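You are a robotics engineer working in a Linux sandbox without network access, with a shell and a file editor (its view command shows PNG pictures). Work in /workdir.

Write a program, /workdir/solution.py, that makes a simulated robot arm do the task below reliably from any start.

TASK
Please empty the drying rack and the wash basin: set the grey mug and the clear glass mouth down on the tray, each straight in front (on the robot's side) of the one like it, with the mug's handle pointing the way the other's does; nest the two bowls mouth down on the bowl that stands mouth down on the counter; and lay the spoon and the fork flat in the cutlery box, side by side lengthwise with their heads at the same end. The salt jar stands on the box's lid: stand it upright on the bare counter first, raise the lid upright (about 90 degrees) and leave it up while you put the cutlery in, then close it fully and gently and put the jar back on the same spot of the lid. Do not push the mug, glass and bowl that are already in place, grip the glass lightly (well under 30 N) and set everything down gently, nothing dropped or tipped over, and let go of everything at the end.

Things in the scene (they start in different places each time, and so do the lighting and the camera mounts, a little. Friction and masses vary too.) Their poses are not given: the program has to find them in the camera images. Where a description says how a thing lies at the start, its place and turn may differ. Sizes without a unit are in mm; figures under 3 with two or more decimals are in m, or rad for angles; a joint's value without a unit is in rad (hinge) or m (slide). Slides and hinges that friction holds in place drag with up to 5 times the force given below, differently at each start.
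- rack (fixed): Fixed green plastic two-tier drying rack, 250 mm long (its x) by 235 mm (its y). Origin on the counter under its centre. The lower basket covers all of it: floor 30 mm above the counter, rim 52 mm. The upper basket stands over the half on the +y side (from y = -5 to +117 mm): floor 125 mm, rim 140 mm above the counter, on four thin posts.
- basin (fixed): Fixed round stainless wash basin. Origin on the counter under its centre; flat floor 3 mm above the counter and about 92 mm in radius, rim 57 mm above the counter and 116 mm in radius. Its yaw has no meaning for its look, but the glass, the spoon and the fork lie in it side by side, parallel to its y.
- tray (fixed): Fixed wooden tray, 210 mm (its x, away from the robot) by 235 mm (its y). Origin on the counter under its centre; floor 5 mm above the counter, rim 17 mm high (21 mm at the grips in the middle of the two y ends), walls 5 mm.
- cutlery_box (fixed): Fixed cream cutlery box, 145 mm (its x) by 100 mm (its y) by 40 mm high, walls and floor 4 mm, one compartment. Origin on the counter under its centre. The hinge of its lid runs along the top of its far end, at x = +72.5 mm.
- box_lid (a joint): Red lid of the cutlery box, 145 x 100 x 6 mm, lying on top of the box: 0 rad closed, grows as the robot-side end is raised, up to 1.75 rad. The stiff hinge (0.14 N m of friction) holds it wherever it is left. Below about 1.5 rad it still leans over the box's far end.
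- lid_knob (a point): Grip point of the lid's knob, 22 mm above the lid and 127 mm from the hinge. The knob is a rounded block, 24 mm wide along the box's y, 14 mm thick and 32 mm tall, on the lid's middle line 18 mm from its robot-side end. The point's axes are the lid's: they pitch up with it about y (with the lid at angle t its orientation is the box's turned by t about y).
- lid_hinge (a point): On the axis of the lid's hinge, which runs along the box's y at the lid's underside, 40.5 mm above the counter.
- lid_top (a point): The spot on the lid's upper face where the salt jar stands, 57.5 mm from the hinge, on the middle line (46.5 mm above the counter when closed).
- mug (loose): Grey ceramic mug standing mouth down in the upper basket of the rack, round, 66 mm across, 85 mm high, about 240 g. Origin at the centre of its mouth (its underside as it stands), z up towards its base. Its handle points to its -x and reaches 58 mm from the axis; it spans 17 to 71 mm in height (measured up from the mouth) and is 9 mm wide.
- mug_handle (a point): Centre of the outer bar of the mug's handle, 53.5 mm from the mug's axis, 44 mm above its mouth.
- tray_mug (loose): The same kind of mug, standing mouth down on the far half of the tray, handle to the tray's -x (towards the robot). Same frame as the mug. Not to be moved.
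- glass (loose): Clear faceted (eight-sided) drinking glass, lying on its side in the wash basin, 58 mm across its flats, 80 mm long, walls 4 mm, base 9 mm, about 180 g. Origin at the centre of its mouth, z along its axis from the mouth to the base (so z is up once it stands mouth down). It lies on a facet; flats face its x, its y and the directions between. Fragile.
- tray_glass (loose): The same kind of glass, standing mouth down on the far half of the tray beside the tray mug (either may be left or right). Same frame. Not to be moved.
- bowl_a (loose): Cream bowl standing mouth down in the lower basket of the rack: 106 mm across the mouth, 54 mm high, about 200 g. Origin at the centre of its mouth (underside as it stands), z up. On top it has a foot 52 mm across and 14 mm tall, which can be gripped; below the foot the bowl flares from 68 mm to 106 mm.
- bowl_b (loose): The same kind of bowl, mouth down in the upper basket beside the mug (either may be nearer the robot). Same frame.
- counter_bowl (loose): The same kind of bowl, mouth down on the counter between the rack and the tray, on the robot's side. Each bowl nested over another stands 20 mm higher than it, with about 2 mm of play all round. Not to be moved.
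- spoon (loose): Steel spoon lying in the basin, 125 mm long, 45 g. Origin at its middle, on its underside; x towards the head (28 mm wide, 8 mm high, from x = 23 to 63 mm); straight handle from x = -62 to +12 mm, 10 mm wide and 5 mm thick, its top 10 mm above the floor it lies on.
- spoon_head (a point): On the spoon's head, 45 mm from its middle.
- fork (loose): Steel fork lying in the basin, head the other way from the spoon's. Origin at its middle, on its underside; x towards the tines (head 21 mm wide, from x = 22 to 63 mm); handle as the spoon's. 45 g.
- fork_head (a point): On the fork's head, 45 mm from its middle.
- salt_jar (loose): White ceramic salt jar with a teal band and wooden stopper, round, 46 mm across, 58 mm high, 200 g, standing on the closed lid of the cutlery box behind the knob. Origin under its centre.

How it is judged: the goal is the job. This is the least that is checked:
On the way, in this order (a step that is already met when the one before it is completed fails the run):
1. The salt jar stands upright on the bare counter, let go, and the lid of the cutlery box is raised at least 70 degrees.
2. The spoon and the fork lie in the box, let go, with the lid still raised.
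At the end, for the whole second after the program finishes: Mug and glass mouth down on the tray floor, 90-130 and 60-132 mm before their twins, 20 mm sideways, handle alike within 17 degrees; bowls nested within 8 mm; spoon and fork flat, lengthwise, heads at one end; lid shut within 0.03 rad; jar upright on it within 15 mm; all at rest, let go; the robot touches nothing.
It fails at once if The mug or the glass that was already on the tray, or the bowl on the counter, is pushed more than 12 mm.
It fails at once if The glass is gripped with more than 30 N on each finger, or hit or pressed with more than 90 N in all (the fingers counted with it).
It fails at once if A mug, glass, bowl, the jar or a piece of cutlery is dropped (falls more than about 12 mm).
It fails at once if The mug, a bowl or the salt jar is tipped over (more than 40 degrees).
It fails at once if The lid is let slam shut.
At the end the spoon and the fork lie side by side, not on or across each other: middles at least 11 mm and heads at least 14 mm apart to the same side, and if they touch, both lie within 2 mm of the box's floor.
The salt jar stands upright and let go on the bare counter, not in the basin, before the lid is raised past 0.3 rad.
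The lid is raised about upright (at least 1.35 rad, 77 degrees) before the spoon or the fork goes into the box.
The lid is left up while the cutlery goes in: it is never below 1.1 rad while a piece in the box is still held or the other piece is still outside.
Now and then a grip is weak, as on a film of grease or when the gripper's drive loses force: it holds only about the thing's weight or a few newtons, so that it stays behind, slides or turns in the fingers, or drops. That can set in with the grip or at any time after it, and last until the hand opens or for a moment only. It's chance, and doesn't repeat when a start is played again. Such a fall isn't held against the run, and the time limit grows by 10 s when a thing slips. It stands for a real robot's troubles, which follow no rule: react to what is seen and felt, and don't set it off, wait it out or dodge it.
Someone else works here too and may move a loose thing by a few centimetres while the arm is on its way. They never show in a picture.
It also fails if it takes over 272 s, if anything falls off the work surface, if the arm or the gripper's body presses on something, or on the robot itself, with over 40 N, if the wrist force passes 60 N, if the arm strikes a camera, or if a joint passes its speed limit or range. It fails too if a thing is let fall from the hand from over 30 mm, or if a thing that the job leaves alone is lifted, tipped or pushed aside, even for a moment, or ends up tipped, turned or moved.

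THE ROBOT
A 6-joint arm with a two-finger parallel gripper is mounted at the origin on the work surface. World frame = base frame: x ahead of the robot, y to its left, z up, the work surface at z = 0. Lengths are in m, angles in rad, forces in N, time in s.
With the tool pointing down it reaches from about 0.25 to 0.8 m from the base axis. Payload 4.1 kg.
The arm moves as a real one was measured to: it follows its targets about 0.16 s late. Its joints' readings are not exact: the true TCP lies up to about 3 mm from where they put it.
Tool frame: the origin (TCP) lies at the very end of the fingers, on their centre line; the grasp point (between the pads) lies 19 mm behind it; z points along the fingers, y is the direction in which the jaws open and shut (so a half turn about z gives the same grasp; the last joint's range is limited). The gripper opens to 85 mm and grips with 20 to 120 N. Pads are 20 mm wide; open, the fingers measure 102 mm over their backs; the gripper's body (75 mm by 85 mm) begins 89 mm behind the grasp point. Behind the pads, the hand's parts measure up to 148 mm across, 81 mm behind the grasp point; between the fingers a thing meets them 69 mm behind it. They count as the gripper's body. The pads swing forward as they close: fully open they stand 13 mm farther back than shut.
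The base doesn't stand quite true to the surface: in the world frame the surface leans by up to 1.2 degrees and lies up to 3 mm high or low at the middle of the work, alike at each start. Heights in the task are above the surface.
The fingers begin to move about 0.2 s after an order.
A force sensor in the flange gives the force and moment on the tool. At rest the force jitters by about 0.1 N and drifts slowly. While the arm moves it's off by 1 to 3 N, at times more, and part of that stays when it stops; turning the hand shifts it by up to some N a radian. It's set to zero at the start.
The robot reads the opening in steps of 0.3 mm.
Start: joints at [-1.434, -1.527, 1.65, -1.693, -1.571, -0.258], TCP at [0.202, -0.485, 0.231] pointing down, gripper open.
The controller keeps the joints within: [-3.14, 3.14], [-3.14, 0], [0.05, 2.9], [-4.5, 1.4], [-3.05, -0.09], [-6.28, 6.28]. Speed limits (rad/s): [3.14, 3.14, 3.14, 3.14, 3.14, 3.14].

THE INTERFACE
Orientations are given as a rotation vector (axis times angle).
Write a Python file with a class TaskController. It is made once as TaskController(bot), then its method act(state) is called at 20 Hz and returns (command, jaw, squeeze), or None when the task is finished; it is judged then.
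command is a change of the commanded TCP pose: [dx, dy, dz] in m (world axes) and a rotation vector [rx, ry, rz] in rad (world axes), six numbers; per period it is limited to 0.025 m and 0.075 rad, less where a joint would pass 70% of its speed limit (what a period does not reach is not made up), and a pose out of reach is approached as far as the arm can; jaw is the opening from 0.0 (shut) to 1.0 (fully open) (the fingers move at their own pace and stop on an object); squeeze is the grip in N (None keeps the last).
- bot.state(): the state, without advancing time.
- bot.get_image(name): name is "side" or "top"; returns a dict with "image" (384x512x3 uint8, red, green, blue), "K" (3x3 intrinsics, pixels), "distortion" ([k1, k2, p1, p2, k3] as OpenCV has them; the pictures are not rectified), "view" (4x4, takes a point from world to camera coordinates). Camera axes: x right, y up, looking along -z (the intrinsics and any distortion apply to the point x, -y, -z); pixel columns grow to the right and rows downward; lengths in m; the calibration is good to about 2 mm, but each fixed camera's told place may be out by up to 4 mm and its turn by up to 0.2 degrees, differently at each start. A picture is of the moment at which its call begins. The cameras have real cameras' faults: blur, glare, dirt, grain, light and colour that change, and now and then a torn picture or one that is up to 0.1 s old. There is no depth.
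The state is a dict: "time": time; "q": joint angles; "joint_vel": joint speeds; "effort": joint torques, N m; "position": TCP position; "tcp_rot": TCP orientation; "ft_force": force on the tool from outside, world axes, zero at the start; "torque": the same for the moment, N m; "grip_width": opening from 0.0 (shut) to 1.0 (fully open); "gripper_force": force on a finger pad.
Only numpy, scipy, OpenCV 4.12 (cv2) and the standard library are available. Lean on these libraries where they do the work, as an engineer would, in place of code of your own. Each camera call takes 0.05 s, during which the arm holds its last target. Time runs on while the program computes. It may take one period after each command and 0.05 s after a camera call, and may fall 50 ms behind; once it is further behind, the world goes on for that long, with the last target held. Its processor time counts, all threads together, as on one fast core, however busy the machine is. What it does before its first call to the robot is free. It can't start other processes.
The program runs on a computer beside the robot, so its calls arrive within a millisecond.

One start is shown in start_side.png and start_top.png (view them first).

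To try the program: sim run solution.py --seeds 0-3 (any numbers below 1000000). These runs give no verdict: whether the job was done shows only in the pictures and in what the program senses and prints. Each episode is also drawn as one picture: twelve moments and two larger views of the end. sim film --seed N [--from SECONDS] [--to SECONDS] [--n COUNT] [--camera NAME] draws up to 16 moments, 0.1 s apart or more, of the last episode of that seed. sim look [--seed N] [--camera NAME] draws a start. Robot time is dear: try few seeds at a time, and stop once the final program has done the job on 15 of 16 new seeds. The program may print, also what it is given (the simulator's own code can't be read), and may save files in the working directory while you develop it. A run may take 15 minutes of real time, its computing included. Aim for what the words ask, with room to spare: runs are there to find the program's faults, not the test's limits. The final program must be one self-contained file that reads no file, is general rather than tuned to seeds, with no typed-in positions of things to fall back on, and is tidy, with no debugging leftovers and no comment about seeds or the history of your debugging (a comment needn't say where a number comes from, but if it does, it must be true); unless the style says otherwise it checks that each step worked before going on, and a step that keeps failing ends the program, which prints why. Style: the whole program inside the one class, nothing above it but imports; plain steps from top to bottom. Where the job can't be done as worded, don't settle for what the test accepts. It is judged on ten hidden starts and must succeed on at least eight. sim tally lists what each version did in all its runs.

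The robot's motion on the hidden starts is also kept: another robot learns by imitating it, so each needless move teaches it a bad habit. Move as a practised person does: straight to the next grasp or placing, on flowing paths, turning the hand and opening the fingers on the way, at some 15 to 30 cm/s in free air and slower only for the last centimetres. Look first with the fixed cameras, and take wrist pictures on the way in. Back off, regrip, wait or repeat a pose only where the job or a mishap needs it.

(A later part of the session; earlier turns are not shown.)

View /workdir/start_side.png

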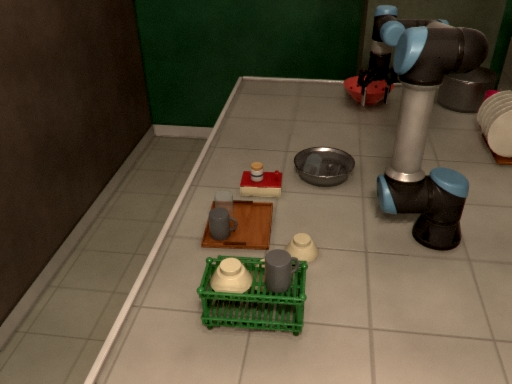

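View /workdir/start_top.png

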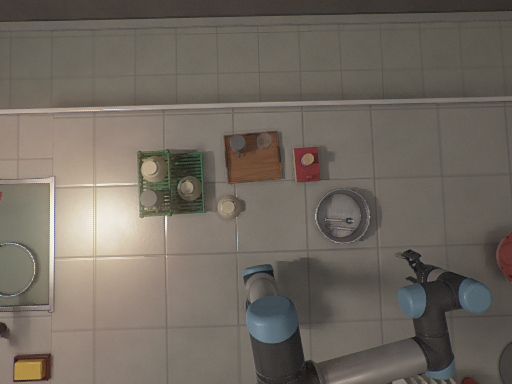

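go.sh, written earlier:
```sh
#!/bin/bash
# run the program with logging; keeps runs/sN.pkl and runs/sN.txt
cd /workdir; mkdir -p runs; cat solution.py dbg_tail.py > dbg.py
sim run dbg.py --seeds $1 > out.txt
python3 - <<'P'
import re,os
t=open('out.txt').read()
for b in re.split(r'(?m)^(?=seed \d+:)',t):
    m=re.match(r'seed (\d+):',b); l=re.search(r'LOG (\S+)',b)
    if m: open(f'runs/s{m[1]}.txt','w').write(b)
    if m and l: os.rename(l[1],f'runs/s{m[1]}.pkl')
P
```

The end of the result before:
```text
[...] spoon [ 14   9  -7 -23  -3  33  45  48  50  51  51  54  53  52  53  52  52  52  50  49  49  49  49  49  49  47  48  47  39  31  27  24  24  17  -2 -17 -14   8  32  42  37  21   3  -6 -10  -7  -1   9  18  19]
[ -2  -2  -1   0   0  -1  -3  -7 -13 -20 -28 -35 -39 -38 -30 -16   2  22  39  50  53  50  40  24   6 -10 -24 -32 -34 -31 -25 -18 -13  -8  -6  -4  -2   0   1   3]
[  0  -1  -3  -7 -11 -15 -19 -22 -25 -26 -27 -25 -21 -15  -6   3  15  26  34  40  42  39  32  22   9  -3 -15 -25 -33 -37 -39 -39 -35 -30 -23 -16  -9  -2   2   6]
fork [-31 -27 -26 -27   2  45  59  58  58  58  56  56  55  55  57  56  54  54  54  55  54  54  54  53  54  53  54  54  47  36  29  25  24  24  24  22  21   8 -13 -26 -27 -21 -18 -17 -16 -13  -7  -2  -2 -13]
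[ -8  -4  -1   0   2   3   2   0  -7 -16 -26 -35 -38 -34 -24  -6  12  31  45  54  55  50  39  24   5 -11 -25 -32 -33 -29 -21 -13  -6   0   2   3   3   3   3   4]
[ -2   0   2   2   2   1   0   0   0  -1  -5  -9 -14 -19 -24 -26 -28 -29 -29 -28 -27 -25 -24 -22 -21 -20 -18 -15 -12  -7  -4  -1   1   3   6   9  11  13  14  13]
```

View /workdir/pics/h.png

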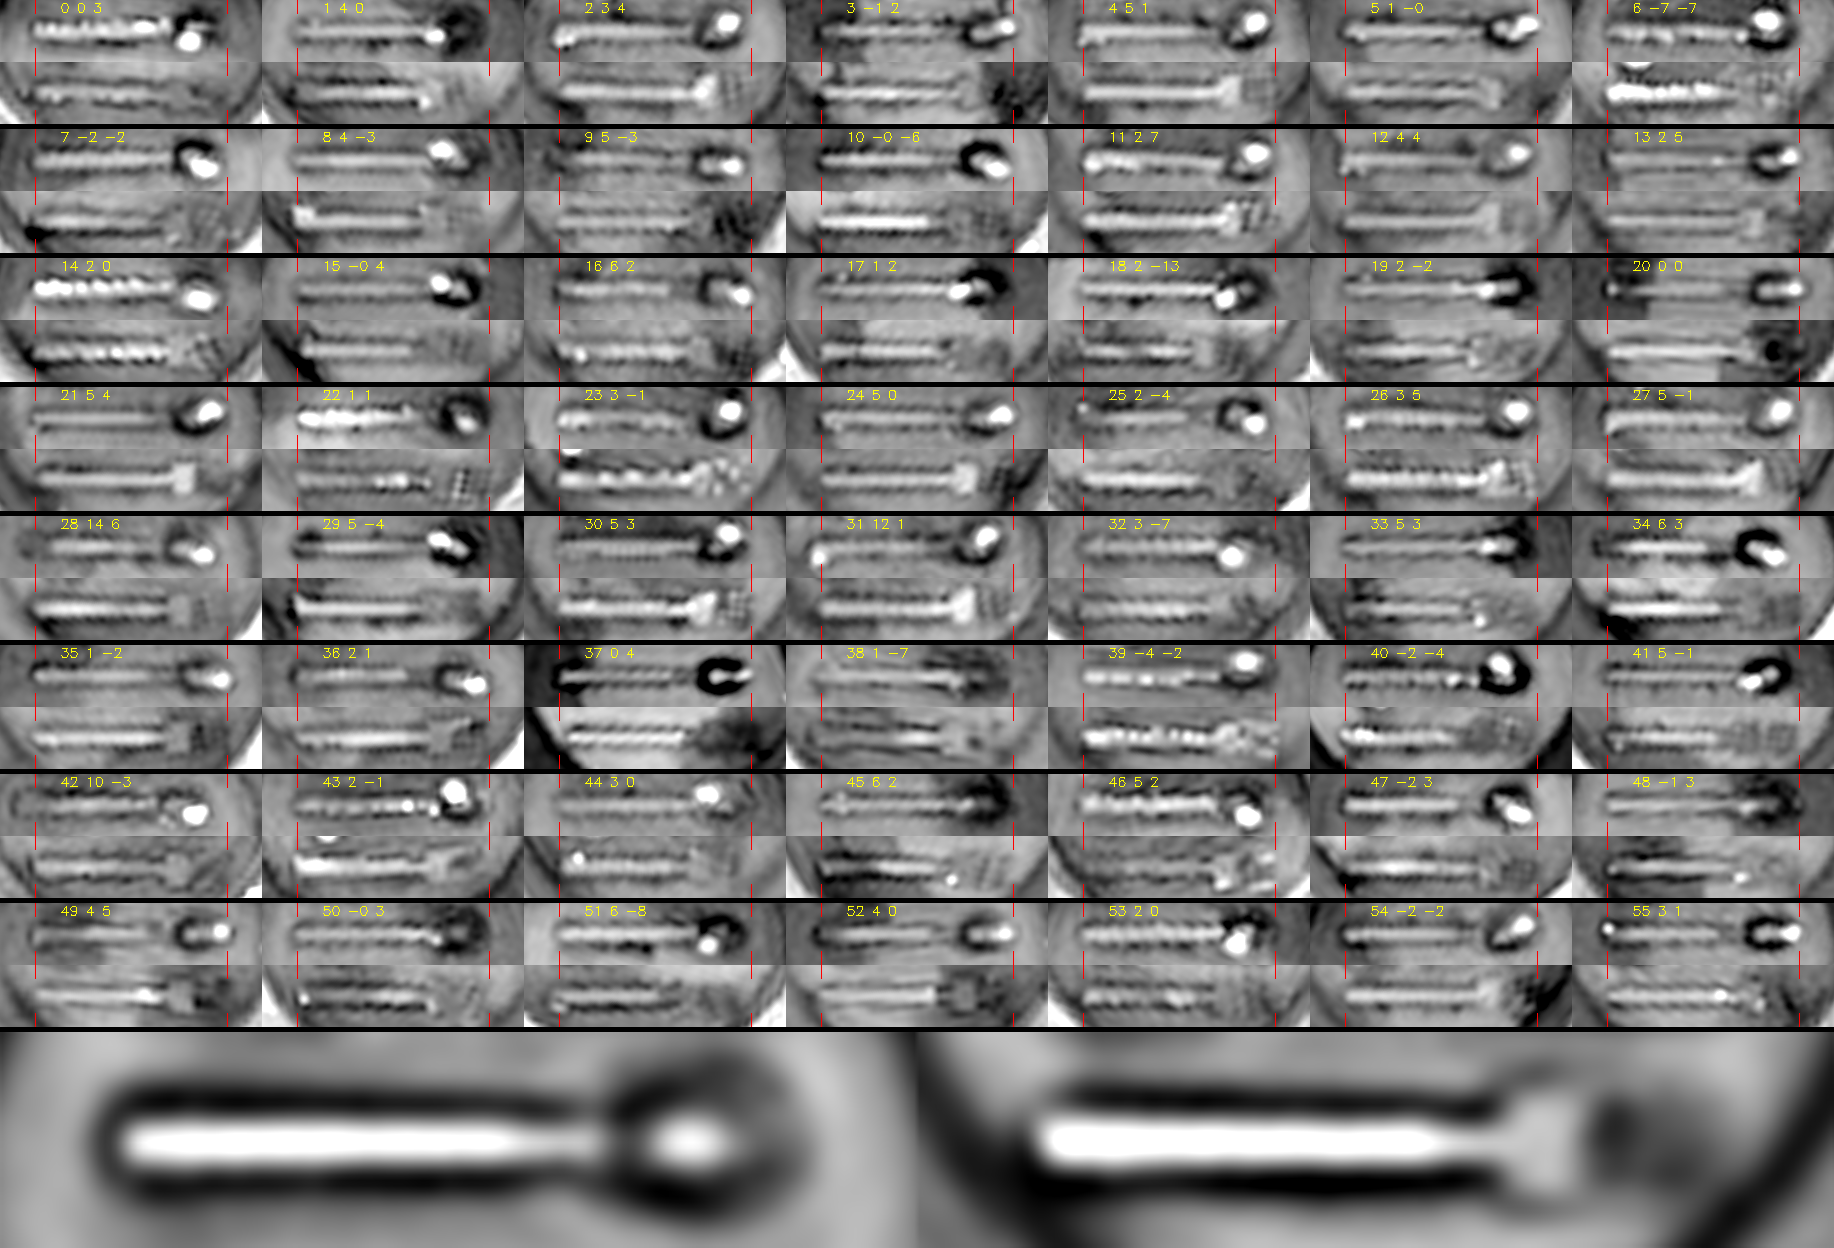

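```bash
cd /workdir && cat -n solution.py | sed -n 1,480p
```

```bash
cd /workdir && cat -n solution.py | sed -n 481,1000p
```

```bash
cd /workdir && cat go.sh dbg_tail.py off.py ed.py t3.py h.py rl.py; sim tally | tail -40
```

```text
     1	from collections import deque
     2	
     3	import cv2
     4	import numpy as np
     5	from scipy.spatial.transform import Rotation
     6	
     7	
     8	class TaskController:
     9	    """Empties the drying rack and the wash basin.
    10	
    11	    Everything is worked out in the counter's frame (z = 0 on the counter).
    12	    A thing's pose is [x, y, z, yaw], z being the height of what it rests on.
    13	    The hand's pose is [x, y, z, yaw, tilt], tilt being about the jaw axis.
    14	    Steps that move the arm are generators that yield one command a period.
    15	    """
    16	
    17	    PERIOD = 0.05
    18	    # The counter's lean and height in the robot's frame, measured by touch.
    19	    LEAN = Rotation.from_rotvec([-0.0047, 0.0177, 0.0])
    20	    ORIGIN = np.array([0.0, 0.0, 0.0068])
    21	    # Width in the fingers, extra opening to take it and to let it go, and squeeze.
    22	    GRIPS = {"glass": (0.058, 0.022, 0.016, 20), "jar": (0.046, 0.028, 0.016, 25), "lid": (0.024, 0.026, 0.016, 20),
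    23	             "spoon": (0.01, 0.018, 0.01, 30), "fork": (0.01, 0.018, 0.01, 30), "mug": (0.066, 0.019, 0.016, 25),
    24	             "bowl_a": (0.052, 0.024, 0.016, 25), "bowl_b": (0.052, 0.024, 0.016, 25)}
    25	    GRIPS["set_glass"] = GRIPS["glass"]
    26	    LAYERS = ("gx", "gy", "ridges", "tone")
    27	    BASIN_FLOOR = 0.003
    28	    CUTLERY = ("spoon", "fork")
    29	    # Radius and height.
    30	    SIZES = {"glass": (0.045, 0.058), "set_glass": (0.031, 0.08), "tray_glass": (0.031, 0.08), "jar": (0.023, 0.058),
    31	             "mug": (0.035, 0.085), "tray_mug": (0.035, 0.085),
    32	             "bowl_a": (0.053, 0.054), "bowl_b": (0.053, 0.054), "counter_bowl": (0.053, 0.054)}
    33	
    34	    class Mishap(Exception):
    35	        """A step went wrong and may be tried again."""
    36	
    37	    class GiveUp(Exception):
    38	        """The job cannot be finished."""
    39	
    40	    def __init__(self, bot):
    41	        cv2.setNumThreads(1)
    42	        self.bot = bot
    43	        self.shapes = self.make_shapes()
    44	        self.pose = {}
    45	        self.clarity = {}
    46	        self.lens, self.views, self.backdrop = {}, {}, {}
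    47	        self.doubt = 8 * np.eye(2)
    48	        self.bias = {"top": np.zeros(3), "side": np.zeros(3)}
    49	        self.shift = np.array([0.001, -0.002, 0])
    50	        self.held = self.gripped_at = None
    51	        self.pad_force, self.slipped, self.rising = 0.0, False, False
    52	        self.stood = {}
    53	        self.lid = 0.0
    54	        self.opening, self.squeeze = 0.085, 20
    55	        self.speed = 0.0
    56	        self.last_glance = 0.0
    57	        self.forces = deque(maxlen=12)
    58	        self.state = self.hand = self.target = None
    59	        self.steps = self.job()
    60	
    61	    def act(self, state):
    62	        self.state = state
    63	        self.hand = self.LEAN.apply(state["position"] - self.ORIGIN, inverse=True) + self.shift
    64	        self.forces.append(np.array(state["ft_force"]))
    65	        try:
    66	            if state["q"][2] > 2.79:
    67	                raise self.GiveUp("the wrist is about to meet the upper arm")
    68	            return next(self.steps, None)
    69	        except self.GiveUp as reason:
    70	            print(f"Stopped: {reason}.")
    71	            return None
    72	
    73	    # --------------------------------------------------------------- the job
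    74	
    75	    def job(self):
    76	        self.turned = Rotation.from_rotvec(self.state["tcp_rot"])
    77	        heading = self.turned.apply([1, 0, 0])
    78	        self.target = np.r_[self.hand, np.arctan2(heading[1], heading[0]), 0.0]
    79	        self.survey()
    80	        jar_home = self.pose["jar"].copy()
    81	
    82	        yield from self.insist("set the glass on the tray", self.move_glass)
    83	        yield from self.insist("stand the jar on the counter", self.move_jar, self.free_spot())
    84	        yield from self.insist("raise the lid", self.raise_lid)
    85	        yield from self.insist("lay the spoon in the box", self.move_cutlery, "spoon")
    86	        yield from self.insist("lay the fork in the box", self.move_cutlery, "fork")
    87	        yield from self.insist("close the lid", self.close_lid)
    88	        yield from self.insist("put the jar back", self.move_jar, jar_home)
    89	        yield from self.insist("set the mug on the tray", self.move_mug)
    90	        yield from self.insist("nest the lower basket's bowl", self.move_bowl, "bowl_a", "counter_bowl")
    91	        yield from self.insist("nest the upper basket's bowl", self.move_bowl, "bowl_b", "bowl_a")
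    92	
    93	        yield from self.follow([self.target + [0, 0, 0.04, 0, 0]])
    94	        yield from self.insist("leave everything in its place", self.last_look, jar_home)
    95	        print("Done.")
    96	
    97	    def insist(self, what, step, *details):
    98	        for _ in range(5):
    99	            try:
   100	                return (yield from step(*details))
   101	            except self.Mishap as mishap:
   102	                name, trouble = mishap.args
   103	                print(f"{self.state['time']:.1f} s, trying to {what}: {trouble}.")
   104	            yield from self.recover(name)
   105	        raise self.GiveUp(f"could not {what} in five tries")
   106	
   107	    def move_glass(self):
   108	        """Grips the lying glass with the hand leaning towards its base, and swings it upright on the way."""
   109	        def spot():
   110	            return np.r_[self.before("tray_glass", 0.102)[:3], facing]
   111	
   112	        # Pointing ahead and to the left keeps the wrist clear of the robot's base and of the rack.
   113	        lean, facing = np.radians([35, 35])
   114	        if "glass" in self.pose:
   115	            yaw = self.nearest(self.pose["glass"][3], facing - self.pose["glass"][3])
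   116	            flip = yaw - self.pose["glass"][3]
   117	            # The fingertips go past the centre of mass, which lies 9 mm towards the base.
   118	            along, down = 0.009 - 0.019 * np.sin(lean), 0.019 * np.cos(lean)
   119	            yield from self.pick("glass", lambda p: np.r_[self.at(p, along, 0, 0.029 - down)[:3], p[3] + flip, lean * np.cos(flip)])
   120	            yaw = self.target[3] + self.wrap(facing - self.pose["glass"][3])
   121	            yield from self.put("set_glass", spot, (down, 0, 0.04 + along), yaw, (lean - np.pi / 2) * np.cos(flip), doubt=0.009)
   122	            if not self.calibrate("set_glass", self.picture("top")):
   123	                raise self.Mishap("set_glass", "it is not where it was put")
   124	        elif not self.is_at("set_glass", spot(), 0.013):
   125	            yaw = self.nearest(self.pose["tray"][3])
   126	            yield from self.pick("set_glass", lambda p: np.r_[p[:3] + [0, 0, 0.035], yaw, 0])
   127	            yield from self.put("set_glass", spot, (0, 0, 0.035), yaw)
   128	
   129	    def move_jar(self, spot):
   130	        if not self.is_at("jar", spot, 0.008):
   131	            # On its way off the lid it is gripped along the box, the direction in which the cutlery has least room.
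   132	            yaw = self.nearest(self.pose["box"][3] + (np.pi / 2 if spot[2] == 0 else 0))
   133	            yield from self.pick("jar", lambda p: np.r_[p[:3] + [0, 0, 0.014], yaw, 0])
   134	            yield from self.put("jar", lambda: spot, (0, 0, 0.014), yaw)
   135	
   136	    def raise_lid(self):
   137	        if self.lid < 1.48:
   138	            yield from self.swing_lid(1.65)
   139	        if self.lid < 1.48:
   140	            raise self.Mishap("lid", f"it stands at only {self.lid:.2f} rad")
   141	
   142	    def close_lid(self):
   143	        self.lid = self.lid_angle()
   144	        shut = yield from self.swing_lid(-0.17)
   145	        if not shut or self.lid > 0.12:
   146	            raise self.Mishap("lid", "it was not felt and seen to shut")
   147	
   148	    def swing_lid(self, goal):
   149	        """Leads the knob round the hinge with a light grip, in which it pivots and lags a little.
   150	
   151	        The hand gives way to forces across the arc. Returns whether the lid was felt to shut.
   152	        """
   153	        box, closing = self.pose["box"], goal < 0
   154	        yaw = self.nearest(box[3])
   155	        depth = 0.007 if closing and self.lid > 0.8 else 0.012
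   156	
   157	        def knob():
   158	            return np.r_[self.placed(self.on_lid([-0.127, 0, 0.03], self.lid), box) - [0, 0, depth], yaw, 0]
   159	
   160	        yield from self.travel(knob, "lid")
   161	        rest = np.median(self.forces, axis=0)
   162	        yield from self.grip("lid")
   163	        give, rate, drags, shut = np.zeros(5), 0.0, [], False
   164	        slow_from = -0.005 if self.lid > 0.8 else 0.04
   165	        while abs(goal - self.lid) > 0.005 and not shut:
   166	            rate = min(rate + 0.1, 0.9, 0.06 + 5 * max(self.lid - slow_from if closing else goal - self.lid, 0))
   167	            self.lid += np.sign(goal) * rate * self.PERIOD
   168	            yield self.command(knob() + give)
   169	            self.check_grip()
   170	            tangent = self.placed(np.array([np.sin(self.lid + 0.23), 0, np.cos(self.lid + 0.23)]), box) - box[:3]
   171	            drags.append((self.forces[-1] - rest) @ tangent)
   172	            strain = self.forces[-1] - rest - drags[-1] * tangent
   173	            give[:3] += 2.5e-5 * (strain - np.clip(strain, -2.5, 2.5))
   174	            shut = closing and self.lid < 0.02 and drags[-1] > max(np.median(drags[-20:]) + 4, 8)
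   175	            if shut or abs(drags[-1]) > 25:
   176	                yield self.command(np.r_[self.hand, self.target[3:]])
   177	                break
   178	        self.note("swing", self.lid, give[:3] * 1000, np.median(drags), drags[-1], self.hand[2] * 1000)
   179	        # How far the hand had to give sideways tells how far the cameras are out.
   180	        self.correct([0, -give[1]])
   181	        yield from self.release(0.035)
   182	        self.lid = self.lid_angle()
   183	        return shut
   184	
   185	    def move_cutlery(self, name):
   186	        """The spoon goes in whichever way round is nearer; the fork goes beside it the same way round."""
   187	        def spot():
   188	            place = self.at(self.pose["box"], 0, 0.018 if name == "spoon" else -0.018, 0.004)
   189	            place[3] += np.pi * (np.cos(self.pose["spoon"][3] - place[3]) < 0)
   190	            return place
   191	
   192	        if not self.is_at(name, spot(), 0.009, 0.1):
   193	            yield from self.pick(name, lambda p: np.r_[self.at(p, -0.001, 0, 0.002)[:3], self.nearest(p[3], spot()[3] - p[3]), 0])
   194	            yield from self.put(name, spot, (-0.001, 0, 0.002), self.target[3] + self.wrap(spot()[3] - self.pose[name][3]))
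   195	
   196	    def move_mug(self):
   197	        """Grips the mug across its handle's direction."""
   198	        def spot():
   199	            return self.before("tray_mug", 0.107)
   200	
   201	        if not self.is_at("mug", spot(), 0.012, 0.2):
   202	            yield from self.pick("mug", lambda p: np.r_[p[:3] + [0, 0, 0.038], self.nearest(p[3], spot()[3] - p[3]), 0])
   203	            yield from self.put("mug", spot, (0, 0, 0.038), self.target[3] + self.wrap(spot()[3] - self.pose["mug"][3]))
   204	
   205	    def move_bowl(self, name, under):
   206	        """Grips the foot with the jaws along the rack, which keeps the hand clear of the upper basket."""
   207	        def spot():
   208	            return self.pose[under] + [0, 0, 0.02, 0]
   209	
   210	        if not self.is_at(name, spot(), 0.006):
   211	            yaw = self.nearest(self.pose["rack"][3] + np.pi / 2)
   212	            yield from self.pick(name, lambda p: np.r_[p[:3] + [0, 0, 0.039], yaw, 0])
   213	            yield from self.put(name, spot, (0, 0, 0.039), yaw, doubt=0.003, watch=under)
   214	
   215	    def last_look(self, jar_home):
   216	        """Measures once more how the glass, the mug and the jar stand, and puts right any that is out."""
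   217	        top, shares = self.picture("top", 3), self.in_sight("top")
   218	        for name in ("tray_glass", "tray_mug", "set_glass", "mug", "jar"):
   219	            if shares.get(name, 0) > 0.95:
   220	                self.has_moved(name, top, 1)
   221	                self.calibrate(name, top)
   222	        if "set_glass" in self.pose: self.note("review", [k for k, v in self.in_sight("top").items() if v < .95], self.local(self.pose["mug"], self.before("tray_mug", 0)) * 1000, np.degrees(self.wrap(self.pose["mug"][3] - self.pose["tray"][3])), self.local(self.pose["set_glass"], self.before("tray_glass", 0)) * 1000, self.local(self.pose["jar"], self.pose["box"]) * 1000)
   223	        began = self.state["time"]
   224	        yield from self.move_glass()
   225	        yield from self.move_mug()
   226	        yield from self.move_jar(jar_home)
   227	        if self.state["time"] > began:
   228	            raise self.Mishap("mug", "something had to be put right")
   229	
   230	    def is_at(self, name, spot, distance, angle=np.pi):
   231	        off = self.pose[name] - spot
   232	        return np.linalg.norm(off[:3]) < distance and abs(self.wrap(off[3])) <= angle
   233	
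   234	    def before(self, twin, distance):
   235	        return self.at(np.r_[self.pose[twin][:3], self.pose["tray"][3]], -distance, 0, 0)
   236	
   237	    def free_spot(self):
   238	        """The nearest roomy piece of bare counter on the robot's side of the box."""
   239	        box = self.pose["box"]
   240	        spots = self.placed(self.grid(np.arange(-0.28, 0, 0.01), np.arange(0, 0.3, 0.01), [0]), box)
   241	        room = np.min([self.gap(spots, pose, *halves) - radius for pose, halves, radius, _ in self.obstacles()], axis=0)
   242	        return np.r_[spots[(self.gap(spots, box) - 10 * np.minimum(room, 0.075)).argmin()], 0]
   243	
   244	    # ------------------------------------------------------- pick and place
   245	
   246	    def pick(self, name, grasp):
   247	        """Goes to the hand pose that `grasp` gives for the thing's pose, and grips it."""
   248	        yield from self.travel(lambda: grasp(self.pose[name]), name)
   249	        yield from self.grip(name)
   250	
   251	    def put(self, name, spot, hold, yaw, tilt=0.0, doubt=0.0015, watch=None):
   252	        """Carries the held thing to its spot, lowers it until it is felt to stand, and lets go.
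   253	
   254	        `hold` is where the TCP is in the thing's frame, and `doubt` how far out its height may be.
   255	        """
   256	        def goal():
   257	            hover = 0.048 if name in self.CUTLERY else doubt + (0.028 if self.slipped else 0.013)
   258	            return np.r_[self.at(spot(), *hold)[:3] + [0, 0, hover], yaw, tilt]
   259	
   260	        yield from self.travel(goal, watch, hang=0.056 if tilt else hold[2], end_speed=0.04)
   261	        level = spot()[2] + hold[2]
   262	        yield from self.touch_down(level - doubt - 0.005, level + doubt)
   263	        high = self.hand[2] - level
   264	        self.note(name, "touched", high * 1000, self.forces[-1] - self.forces[0], self.state["gripper_force"])
   265	        self.pose[name] = spot().copy()
   266	        self.clarity = {key: value for key, value in self.clarity.items() if key[0] != name}
   267	        if name != self.held:
   268	            del self.pose[self.held]
   269	        if name in ("set_glass", "jar", "mug"):
   270	            jaw = np.array([[-np.sin(yaw), np.cos(yaw)]])
   271	            self.stood[name] = np.eye(2) if tilt and not self.slipped else jaw
   272	        yield from self.release(0.06 if tilt else 0.045)
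   273	        if abs(high) > doubt + 0.003 or (self.slipped and name in self.CUTLERY):
   274	            raise self.Mishap(name, "it has shifted in the fingers")
   275	
   276	    def grip(self, name):
   277	        width, _, _, self.squeeze = self.GRIPS[name]
   278	        stroke, self.opening = self.opening - width, 0.0
   279	        yield from self.pause(0.35 + stroke / 0.15)
   280	        self.held, self.gripped_at, self.slipped = name, self.target.copy(), False
   281	        self.pad_force = self.state["gripper_force"]
   282	        self.stood.pop(name, None)
   283	        self.note(name, "grip", self.state["grip_width"] * 85, self.state["gripper_force"], self.forces[-1] - self.forces[-8])
   284	        self.check_grip()
   285	
   286	    def check_grip(self):
   287	        """Notices a lost thing, a slip, and a weak grip while there is still time to take a new one."""
   288	        name, force = self.held, self.state["gripper_force"]
   289	        if name and 0.085 * self.state["grip_width"] < self.GRIPS[name][0] - 0.0075:
   290	            self.held = None
   291	            if name != "lid" and self.gap(self.hand, self.gripped_at) > 0.02:
   292	                self.pose[name] += np.r_[(self.hand - self.gripped_at[:3])[:2], 0, self.target[3] - self.gripped_at[3]]
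   293	            raise self.Mishap(name, "it is not in the fingers")
   294	        if name and name != "lid":
   295	            if not self.slipped and abs(force - self.pad_force) > 2: self.note("SLIP", force, self.hand * 1000)
   296	            self.slipped |= abs(force - self.pad_force) > 2
   297	            if force < 0.6 * self.squeeze and self.rising and self.gap(self.hand, self.gripped_at) < 0.005:
   298	                raise self.Mishap(name, "the grip is weak")
   299	
   300	    def release(self, back):
   301	        """Opens the fingers a little and draws them straight back."""
   302	        width, _, margin, _ = self.GRIPS[self.held]
   303	        self.held, self.opening = None, width + margin
   304	        yield from self.pause(0.3)
   305	        yield from self.follow([self.target - np.r_[back * self.attitude(self.target).apply([0, 0, 1]), 0, 0]], 0.2)
   306	
   307	    def touch_down(self, lowest, due):
   308	        """Lowers the hand, creeping below the height at which the touch is due, until it is pushed back."""
   309	        cutlery, start_x = self.held in self.CUTLERY, self.target[0]
   310	        free, moment, nudges = list(self.forces)[-5:], self.state["torque"], [0.004, 0.008, 0.012, 0]
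   311	        creep = min(0.003 + 0.27 * (due - lowest), 0.011)
   312	        while self.target[2] > lowest:
   313	            speed = np.clip(5 * (self.target[2] - due - 0.0007), creep, 0.018 if self.slipped else 0.045)
   314	            yield self.command(self.target - [0, 0, speed * self.PERIOD, 0, 0])
   315	            self.check_grip()
   316	            push, early = (self.forces[-1] - np.median(free[-12:], axis=0))[2], self.hand[2] - due
   317	            if push < 2.5:
   318	                free.append(self.forces[-1])
   319	            elif cutlery and 0.026 < early < 0.038 and nudges and self.gap(self.hand, self.pose["box"]) < 0.04:
   320	                # One end has met the rim of the box, and the moment tells which.
   321	                self.note("RIM", early * 1000, push, (self.state["torque"] - moment) * 100)
   322	                away = nudges.pop(0) * np.sign((self.state["torque"] - moment)[1])
   323	                yield self.command(np.r_[start_x + away, self.target[1], due + 0.042, self.target[3:]])
   324	                yield from self.pause(0.3)
   325	            elif early < 0.003 or push > (18 if cutlery else 8):
   326	                yield self.command(np.r_[self.target[:2], self.hand[2], self.target[3:]])
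   327	                return
   328	
   329	    # ---------------------------------------------------------------- moving
   330	
   331	    def travel(self, goal, name, hang=0.0, end_speed=0.0):
   332	        """Goes over whatever is in the way and down to the goal, changing course if the named thing moves."""
   333	        # The top camera sees past the hand into the basin only while the hand is high.
   334	        peek = 0.17 if name in self.CUTLERY else 0
   335	        while not (yield from self.follow(self.route(goal(), hang, peek), end_speed, name, landing=True)):
   336	            peek = 0
   337	
   338	    def route(self, goal, hang, last_height):
   339	        """Corners of the lowest arch that clears everything, with the held thing hanging this far below the TCP."""
   340	        start, entry = self.target, goal.copy()
   341	        if np.abs(goal - start).max() < 0.006:
   342	            return [goal]
   343	        entry[:3] += self.attitude(goal).apply([0, 0, -0.09]) if goal[4] and not self.held else [0, 0, 0.03]
   344	        track = np.linspace(start, entry, 40)
   345	        need = track[:, 2].copy()
   346	        need[0] += 0.04 if self.held and start[2] < self.gripped_at[2] + 0.01 else 0
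   347	        need[-1] = max(need[-1], last_height)
   348	        for pose, halves, radius, height in self.obstacles():
   349	            gap = self.gap(track, pose, *halves) - radius
   350	            # What merely stands beside either end of the path need not be cleared.
   351	            if gap.min() < max(min(gap[0], gap[-1]) - 0.005, 0.02):
   352	                need = np.maximum(need, np.where(gap < 0.08, height + hang + 0.03, 0))
   353	        track[:, 2] = need
   354	        profile = np.float32([*enumerate(1000 * need), (0, -100), (39, -100)])
   355	        arch = np.sort(cv2.convexHull(profile.round(), returnPoints=False)[:, 0])[:-2]
   356	        arch = cv2.approxPolyDP(profile[arch] * np.float32([10, 1]), 3, False)[:, 0, 0] / 10
   357	        return [*track[arch.round().astype(int)], goal]
   358	
   359	    def obstacles(self):
   360	        """What stands on the counter, as rounded blocks: (pose, half sizes, radius, height)."""
   361	        pose = self.pose
   362	        blocks = [(pose["rack"], (0.125, 0.118), 0, 0.055), (self.at(pose["rack"], 0, 0.056, 0), (0.125, 0.061), 0, 0.15),
   363	                  (pose["tray"], (0.105, 0.118), 0, 0.021), (pose["basin"], (0, 0), 0.116, 0.057),
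   364	                  (pose["box"], (0.073, 0.05), 0, 0.047)]
   365	        for point in ([-0.127, 0, 0.038], [-0.145, 0, 0]):
   366	            edge = self.at(pose["box"], *self.on_lid(np.array(point), self.lid))
   367	            blocks.append((edge, (0, 0.04), 0.01, edge[2]))
   368	        return blocks + [(pose[name], (0, 0), radius, pose[name][2] + height)
   369	                         for name, (radius, height) in self.SIZES.items() if name in pose and name != self.held]
   370	
   371	    def follow(self, corners, end_speed=0.0, watch=None, landing=False):
   372	        """Runs through the corners, rounding them. Returns False at once if the watched thing has moved."""
   373	        scale = np.array([1, 1, 1, 0.22, 0.22])
   374	        knots = [self.target * scale]
   375	        for corner in corners:
   376	            if np.linalg.norm(corner * scale - knots[-1]) > 1e-5:
   377	                knots.append(corner * scale)
   378	        path, u = [knots[0]], np.linspace(0, 1, 15)[:, None]
   379	        for a, b, c in zip(knots, knots[1:], knots[2:]):
   380	            a, c = (b + (p - b) * self.rounding(p - b) for p in (a, c))
   381	            path.extend((1 - u) ** 2 * a + 2 * u * (1 - u) * b + u ** 2 * c)
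   382	        path = np.array(path + [knots[-1]])
   383	        run = np.r_[0, np.cumsum(np.linalg.norm(np.diff(path, axis=0), axis=1))]
   384	
   385	        def point(distance):
   386	            return np.array([np.interp(distance, run, axis) for axis in path.T]) / scale
   387	
   388	        gone, lapse, slipped = 0.0, self.PERIOD, self.slipped
   389	        while gone < run[-1]:
   390	            left = run[-1] - gone
   391	            limit = min(0.26, np.sqrt(end_speed ** 2 + 1.0 * left))
   392	            if landing:
   393	                limit = min(limit, max(end_speed, 0.015) + 3.5 * left)
   394	            self.speed = min(limit, self.speed + 0.5 * lapse)
   395	            gone += self.speed * lapse * self.reachable(point(gone + self.speed * lapse))
   396	            yield self.command(point(gone))
   397	            self.check_grip()
   398	            if landing and self.slipped > slipped and left > 0.03:
   399	                return False
   400	            if watch and not self.held:
   401	                if gone > min(0.02, run[-1] / 4):
   402	                    self.opening = sum(self.GRIPS[watch][:2])
   403	                sizes = np.linalg.norm(self.forces, axis=1)
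   404	                if sizes[-1] > sizes.min() + 9:
   405	                    yield self.command(np.r_[self.hand + [0, 0, 0.01], self.target[3:]])
   406	                    raise self.Mishap(watch, "the hand has met something")
   407	            lapse = self.PERIOD
   408	            if watch and left > 0.03 and self.state["time"] > self.last_glance + (0.25 if left < 0.25 else 0.55):
   409	                if self.glance(watch):
   410	                    return False
   411	                lapse += min(self.bot.state()["time"] - self.state["time"], self.PERIOD)
   412	        self.speed = end_speed
   413	        return True
   414	
   415	    @staticmethod
   416	    def rounding(leg):
   417	        """The share of a leg that a corner may take up; less of it where the leg is steep."""
   418	        length = np.linalg.norm(leg)
   419	        return min(0.5, (0.04 if abs(leg[2]) > 0.75 * length else 0.09) / length)
   420	
   421	    def pause(self, seconds):
   422	        self.speed = 0.0
   423	        for _ in range(round(seconds / self.PERIOD)):
   424	            yield self.command(self.target)
   425	
   426	    def command(self, goal):
   427	        """One period's order towards this hand pose."""
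   428	        step = (goal - self.target) * self.reachable(goal)
   429	        self.target, self.rising = self.target + step, step[2] > 0.001
   430	        before, self.turned = self.turned, self.LEAN * self.attitude(self.target)
   431	        return np.r_[self.LEAN.apply(step[:3]), (self.turned * before.inv()).as_rotvec()], self.opening / 0.085, self.squeeze
   432	
   433	    def reachable(self, goal):
   434	        """The share of the way to this hand pose that the controller takes in one period without cutting it short."""
   435	        move = goal[:3] - self.target[:3]
   436	        turn = (self.attitude(goal) * self.attitude(self.target).inv()).as_rotvec()
   437	        frames = self.joint_frames(self.state["q"] + 0.17 * self.state["joint_vel"])
   438	        axes, tip = frames[:6, :3, 2], frames[6, :3] @ [0, 0, 0.209, 1]
   439	        jacobian = np.c_[np.cross(axes, tip - frames[:6, :3, 3]), axes].T
   440	        joints = np.abs(np.linalg.solve(jacobian, np.r_[move, turn])).max()
   441	        return 1 / max(1, np.linalg.norm(move) / 0.0245, np.linalg.norm(turn) / 0.073, joints / 0.095)
   442	
   443	    @staticmethod
   444	    def attitude(hand):
   445	        return Rotation.from_euler("ZYX", [hand[3], hand[4], np.pi])
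   446	
   447	    def nearest(self, yaw, turn=0.0):
   448	        """Of the hand's yaws that give this grasp, the nearest that leaves the wrist room for the turn to come."""
   449	        yaws = self.wrap(yaw) + np.pi * np.arange(-2, 3)
   450	        yaws = yaws[(np.abs(yaws + 0.25) < 4.6) & (np.abs(yaws + self.wrap(turn) + 0.25) < 4.6)]
   451	        return yaws[np.abs(yaws - self.target[3]).argmin()]
   452	
   453	    @staticmethod
   454	    def wrap(angle):
   455	        return (angle + np.pi) % (2 * np.pi) - np.pi
   456	
   457	    def note(self, *a):
   458	        pass
   459	
   460	    # -------------------------------------------------------------- checking
   461	
   462	    def recover(self, name):
   463	        """Frees the hand and finds the thing again, so that the step can start afresh."""
   464	        if self.held and name != "lid":
   465	            stop = np.r_[self.gripped_at[:2], self.hand[2] + 0.008, self.gripped_at[3:]]
   466	            yield self.command(stop)
   467	            yield self.command(stop)
   468	            yield from self.pause(0.25)
   469	            try:
   470	                yield from self.touch_down(self.gripped_at[2], self.hand[2])
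   471	                self.note("put back", (self.hand[2] - self.gripped_at[2]) * 1000)
   472	                self.held, self.opening = None, sum(self.GRIPS[name][:2])
   473	                yield from self.pause(0.45)
   474	                return
   475	            except self.Mishap:
   476	                print("It has slipped out.")
   477	        if self.held:
   478	            yield from self.release(0.03)
   479	        self.speed = 0.0
   480	        if name == "lid":
```

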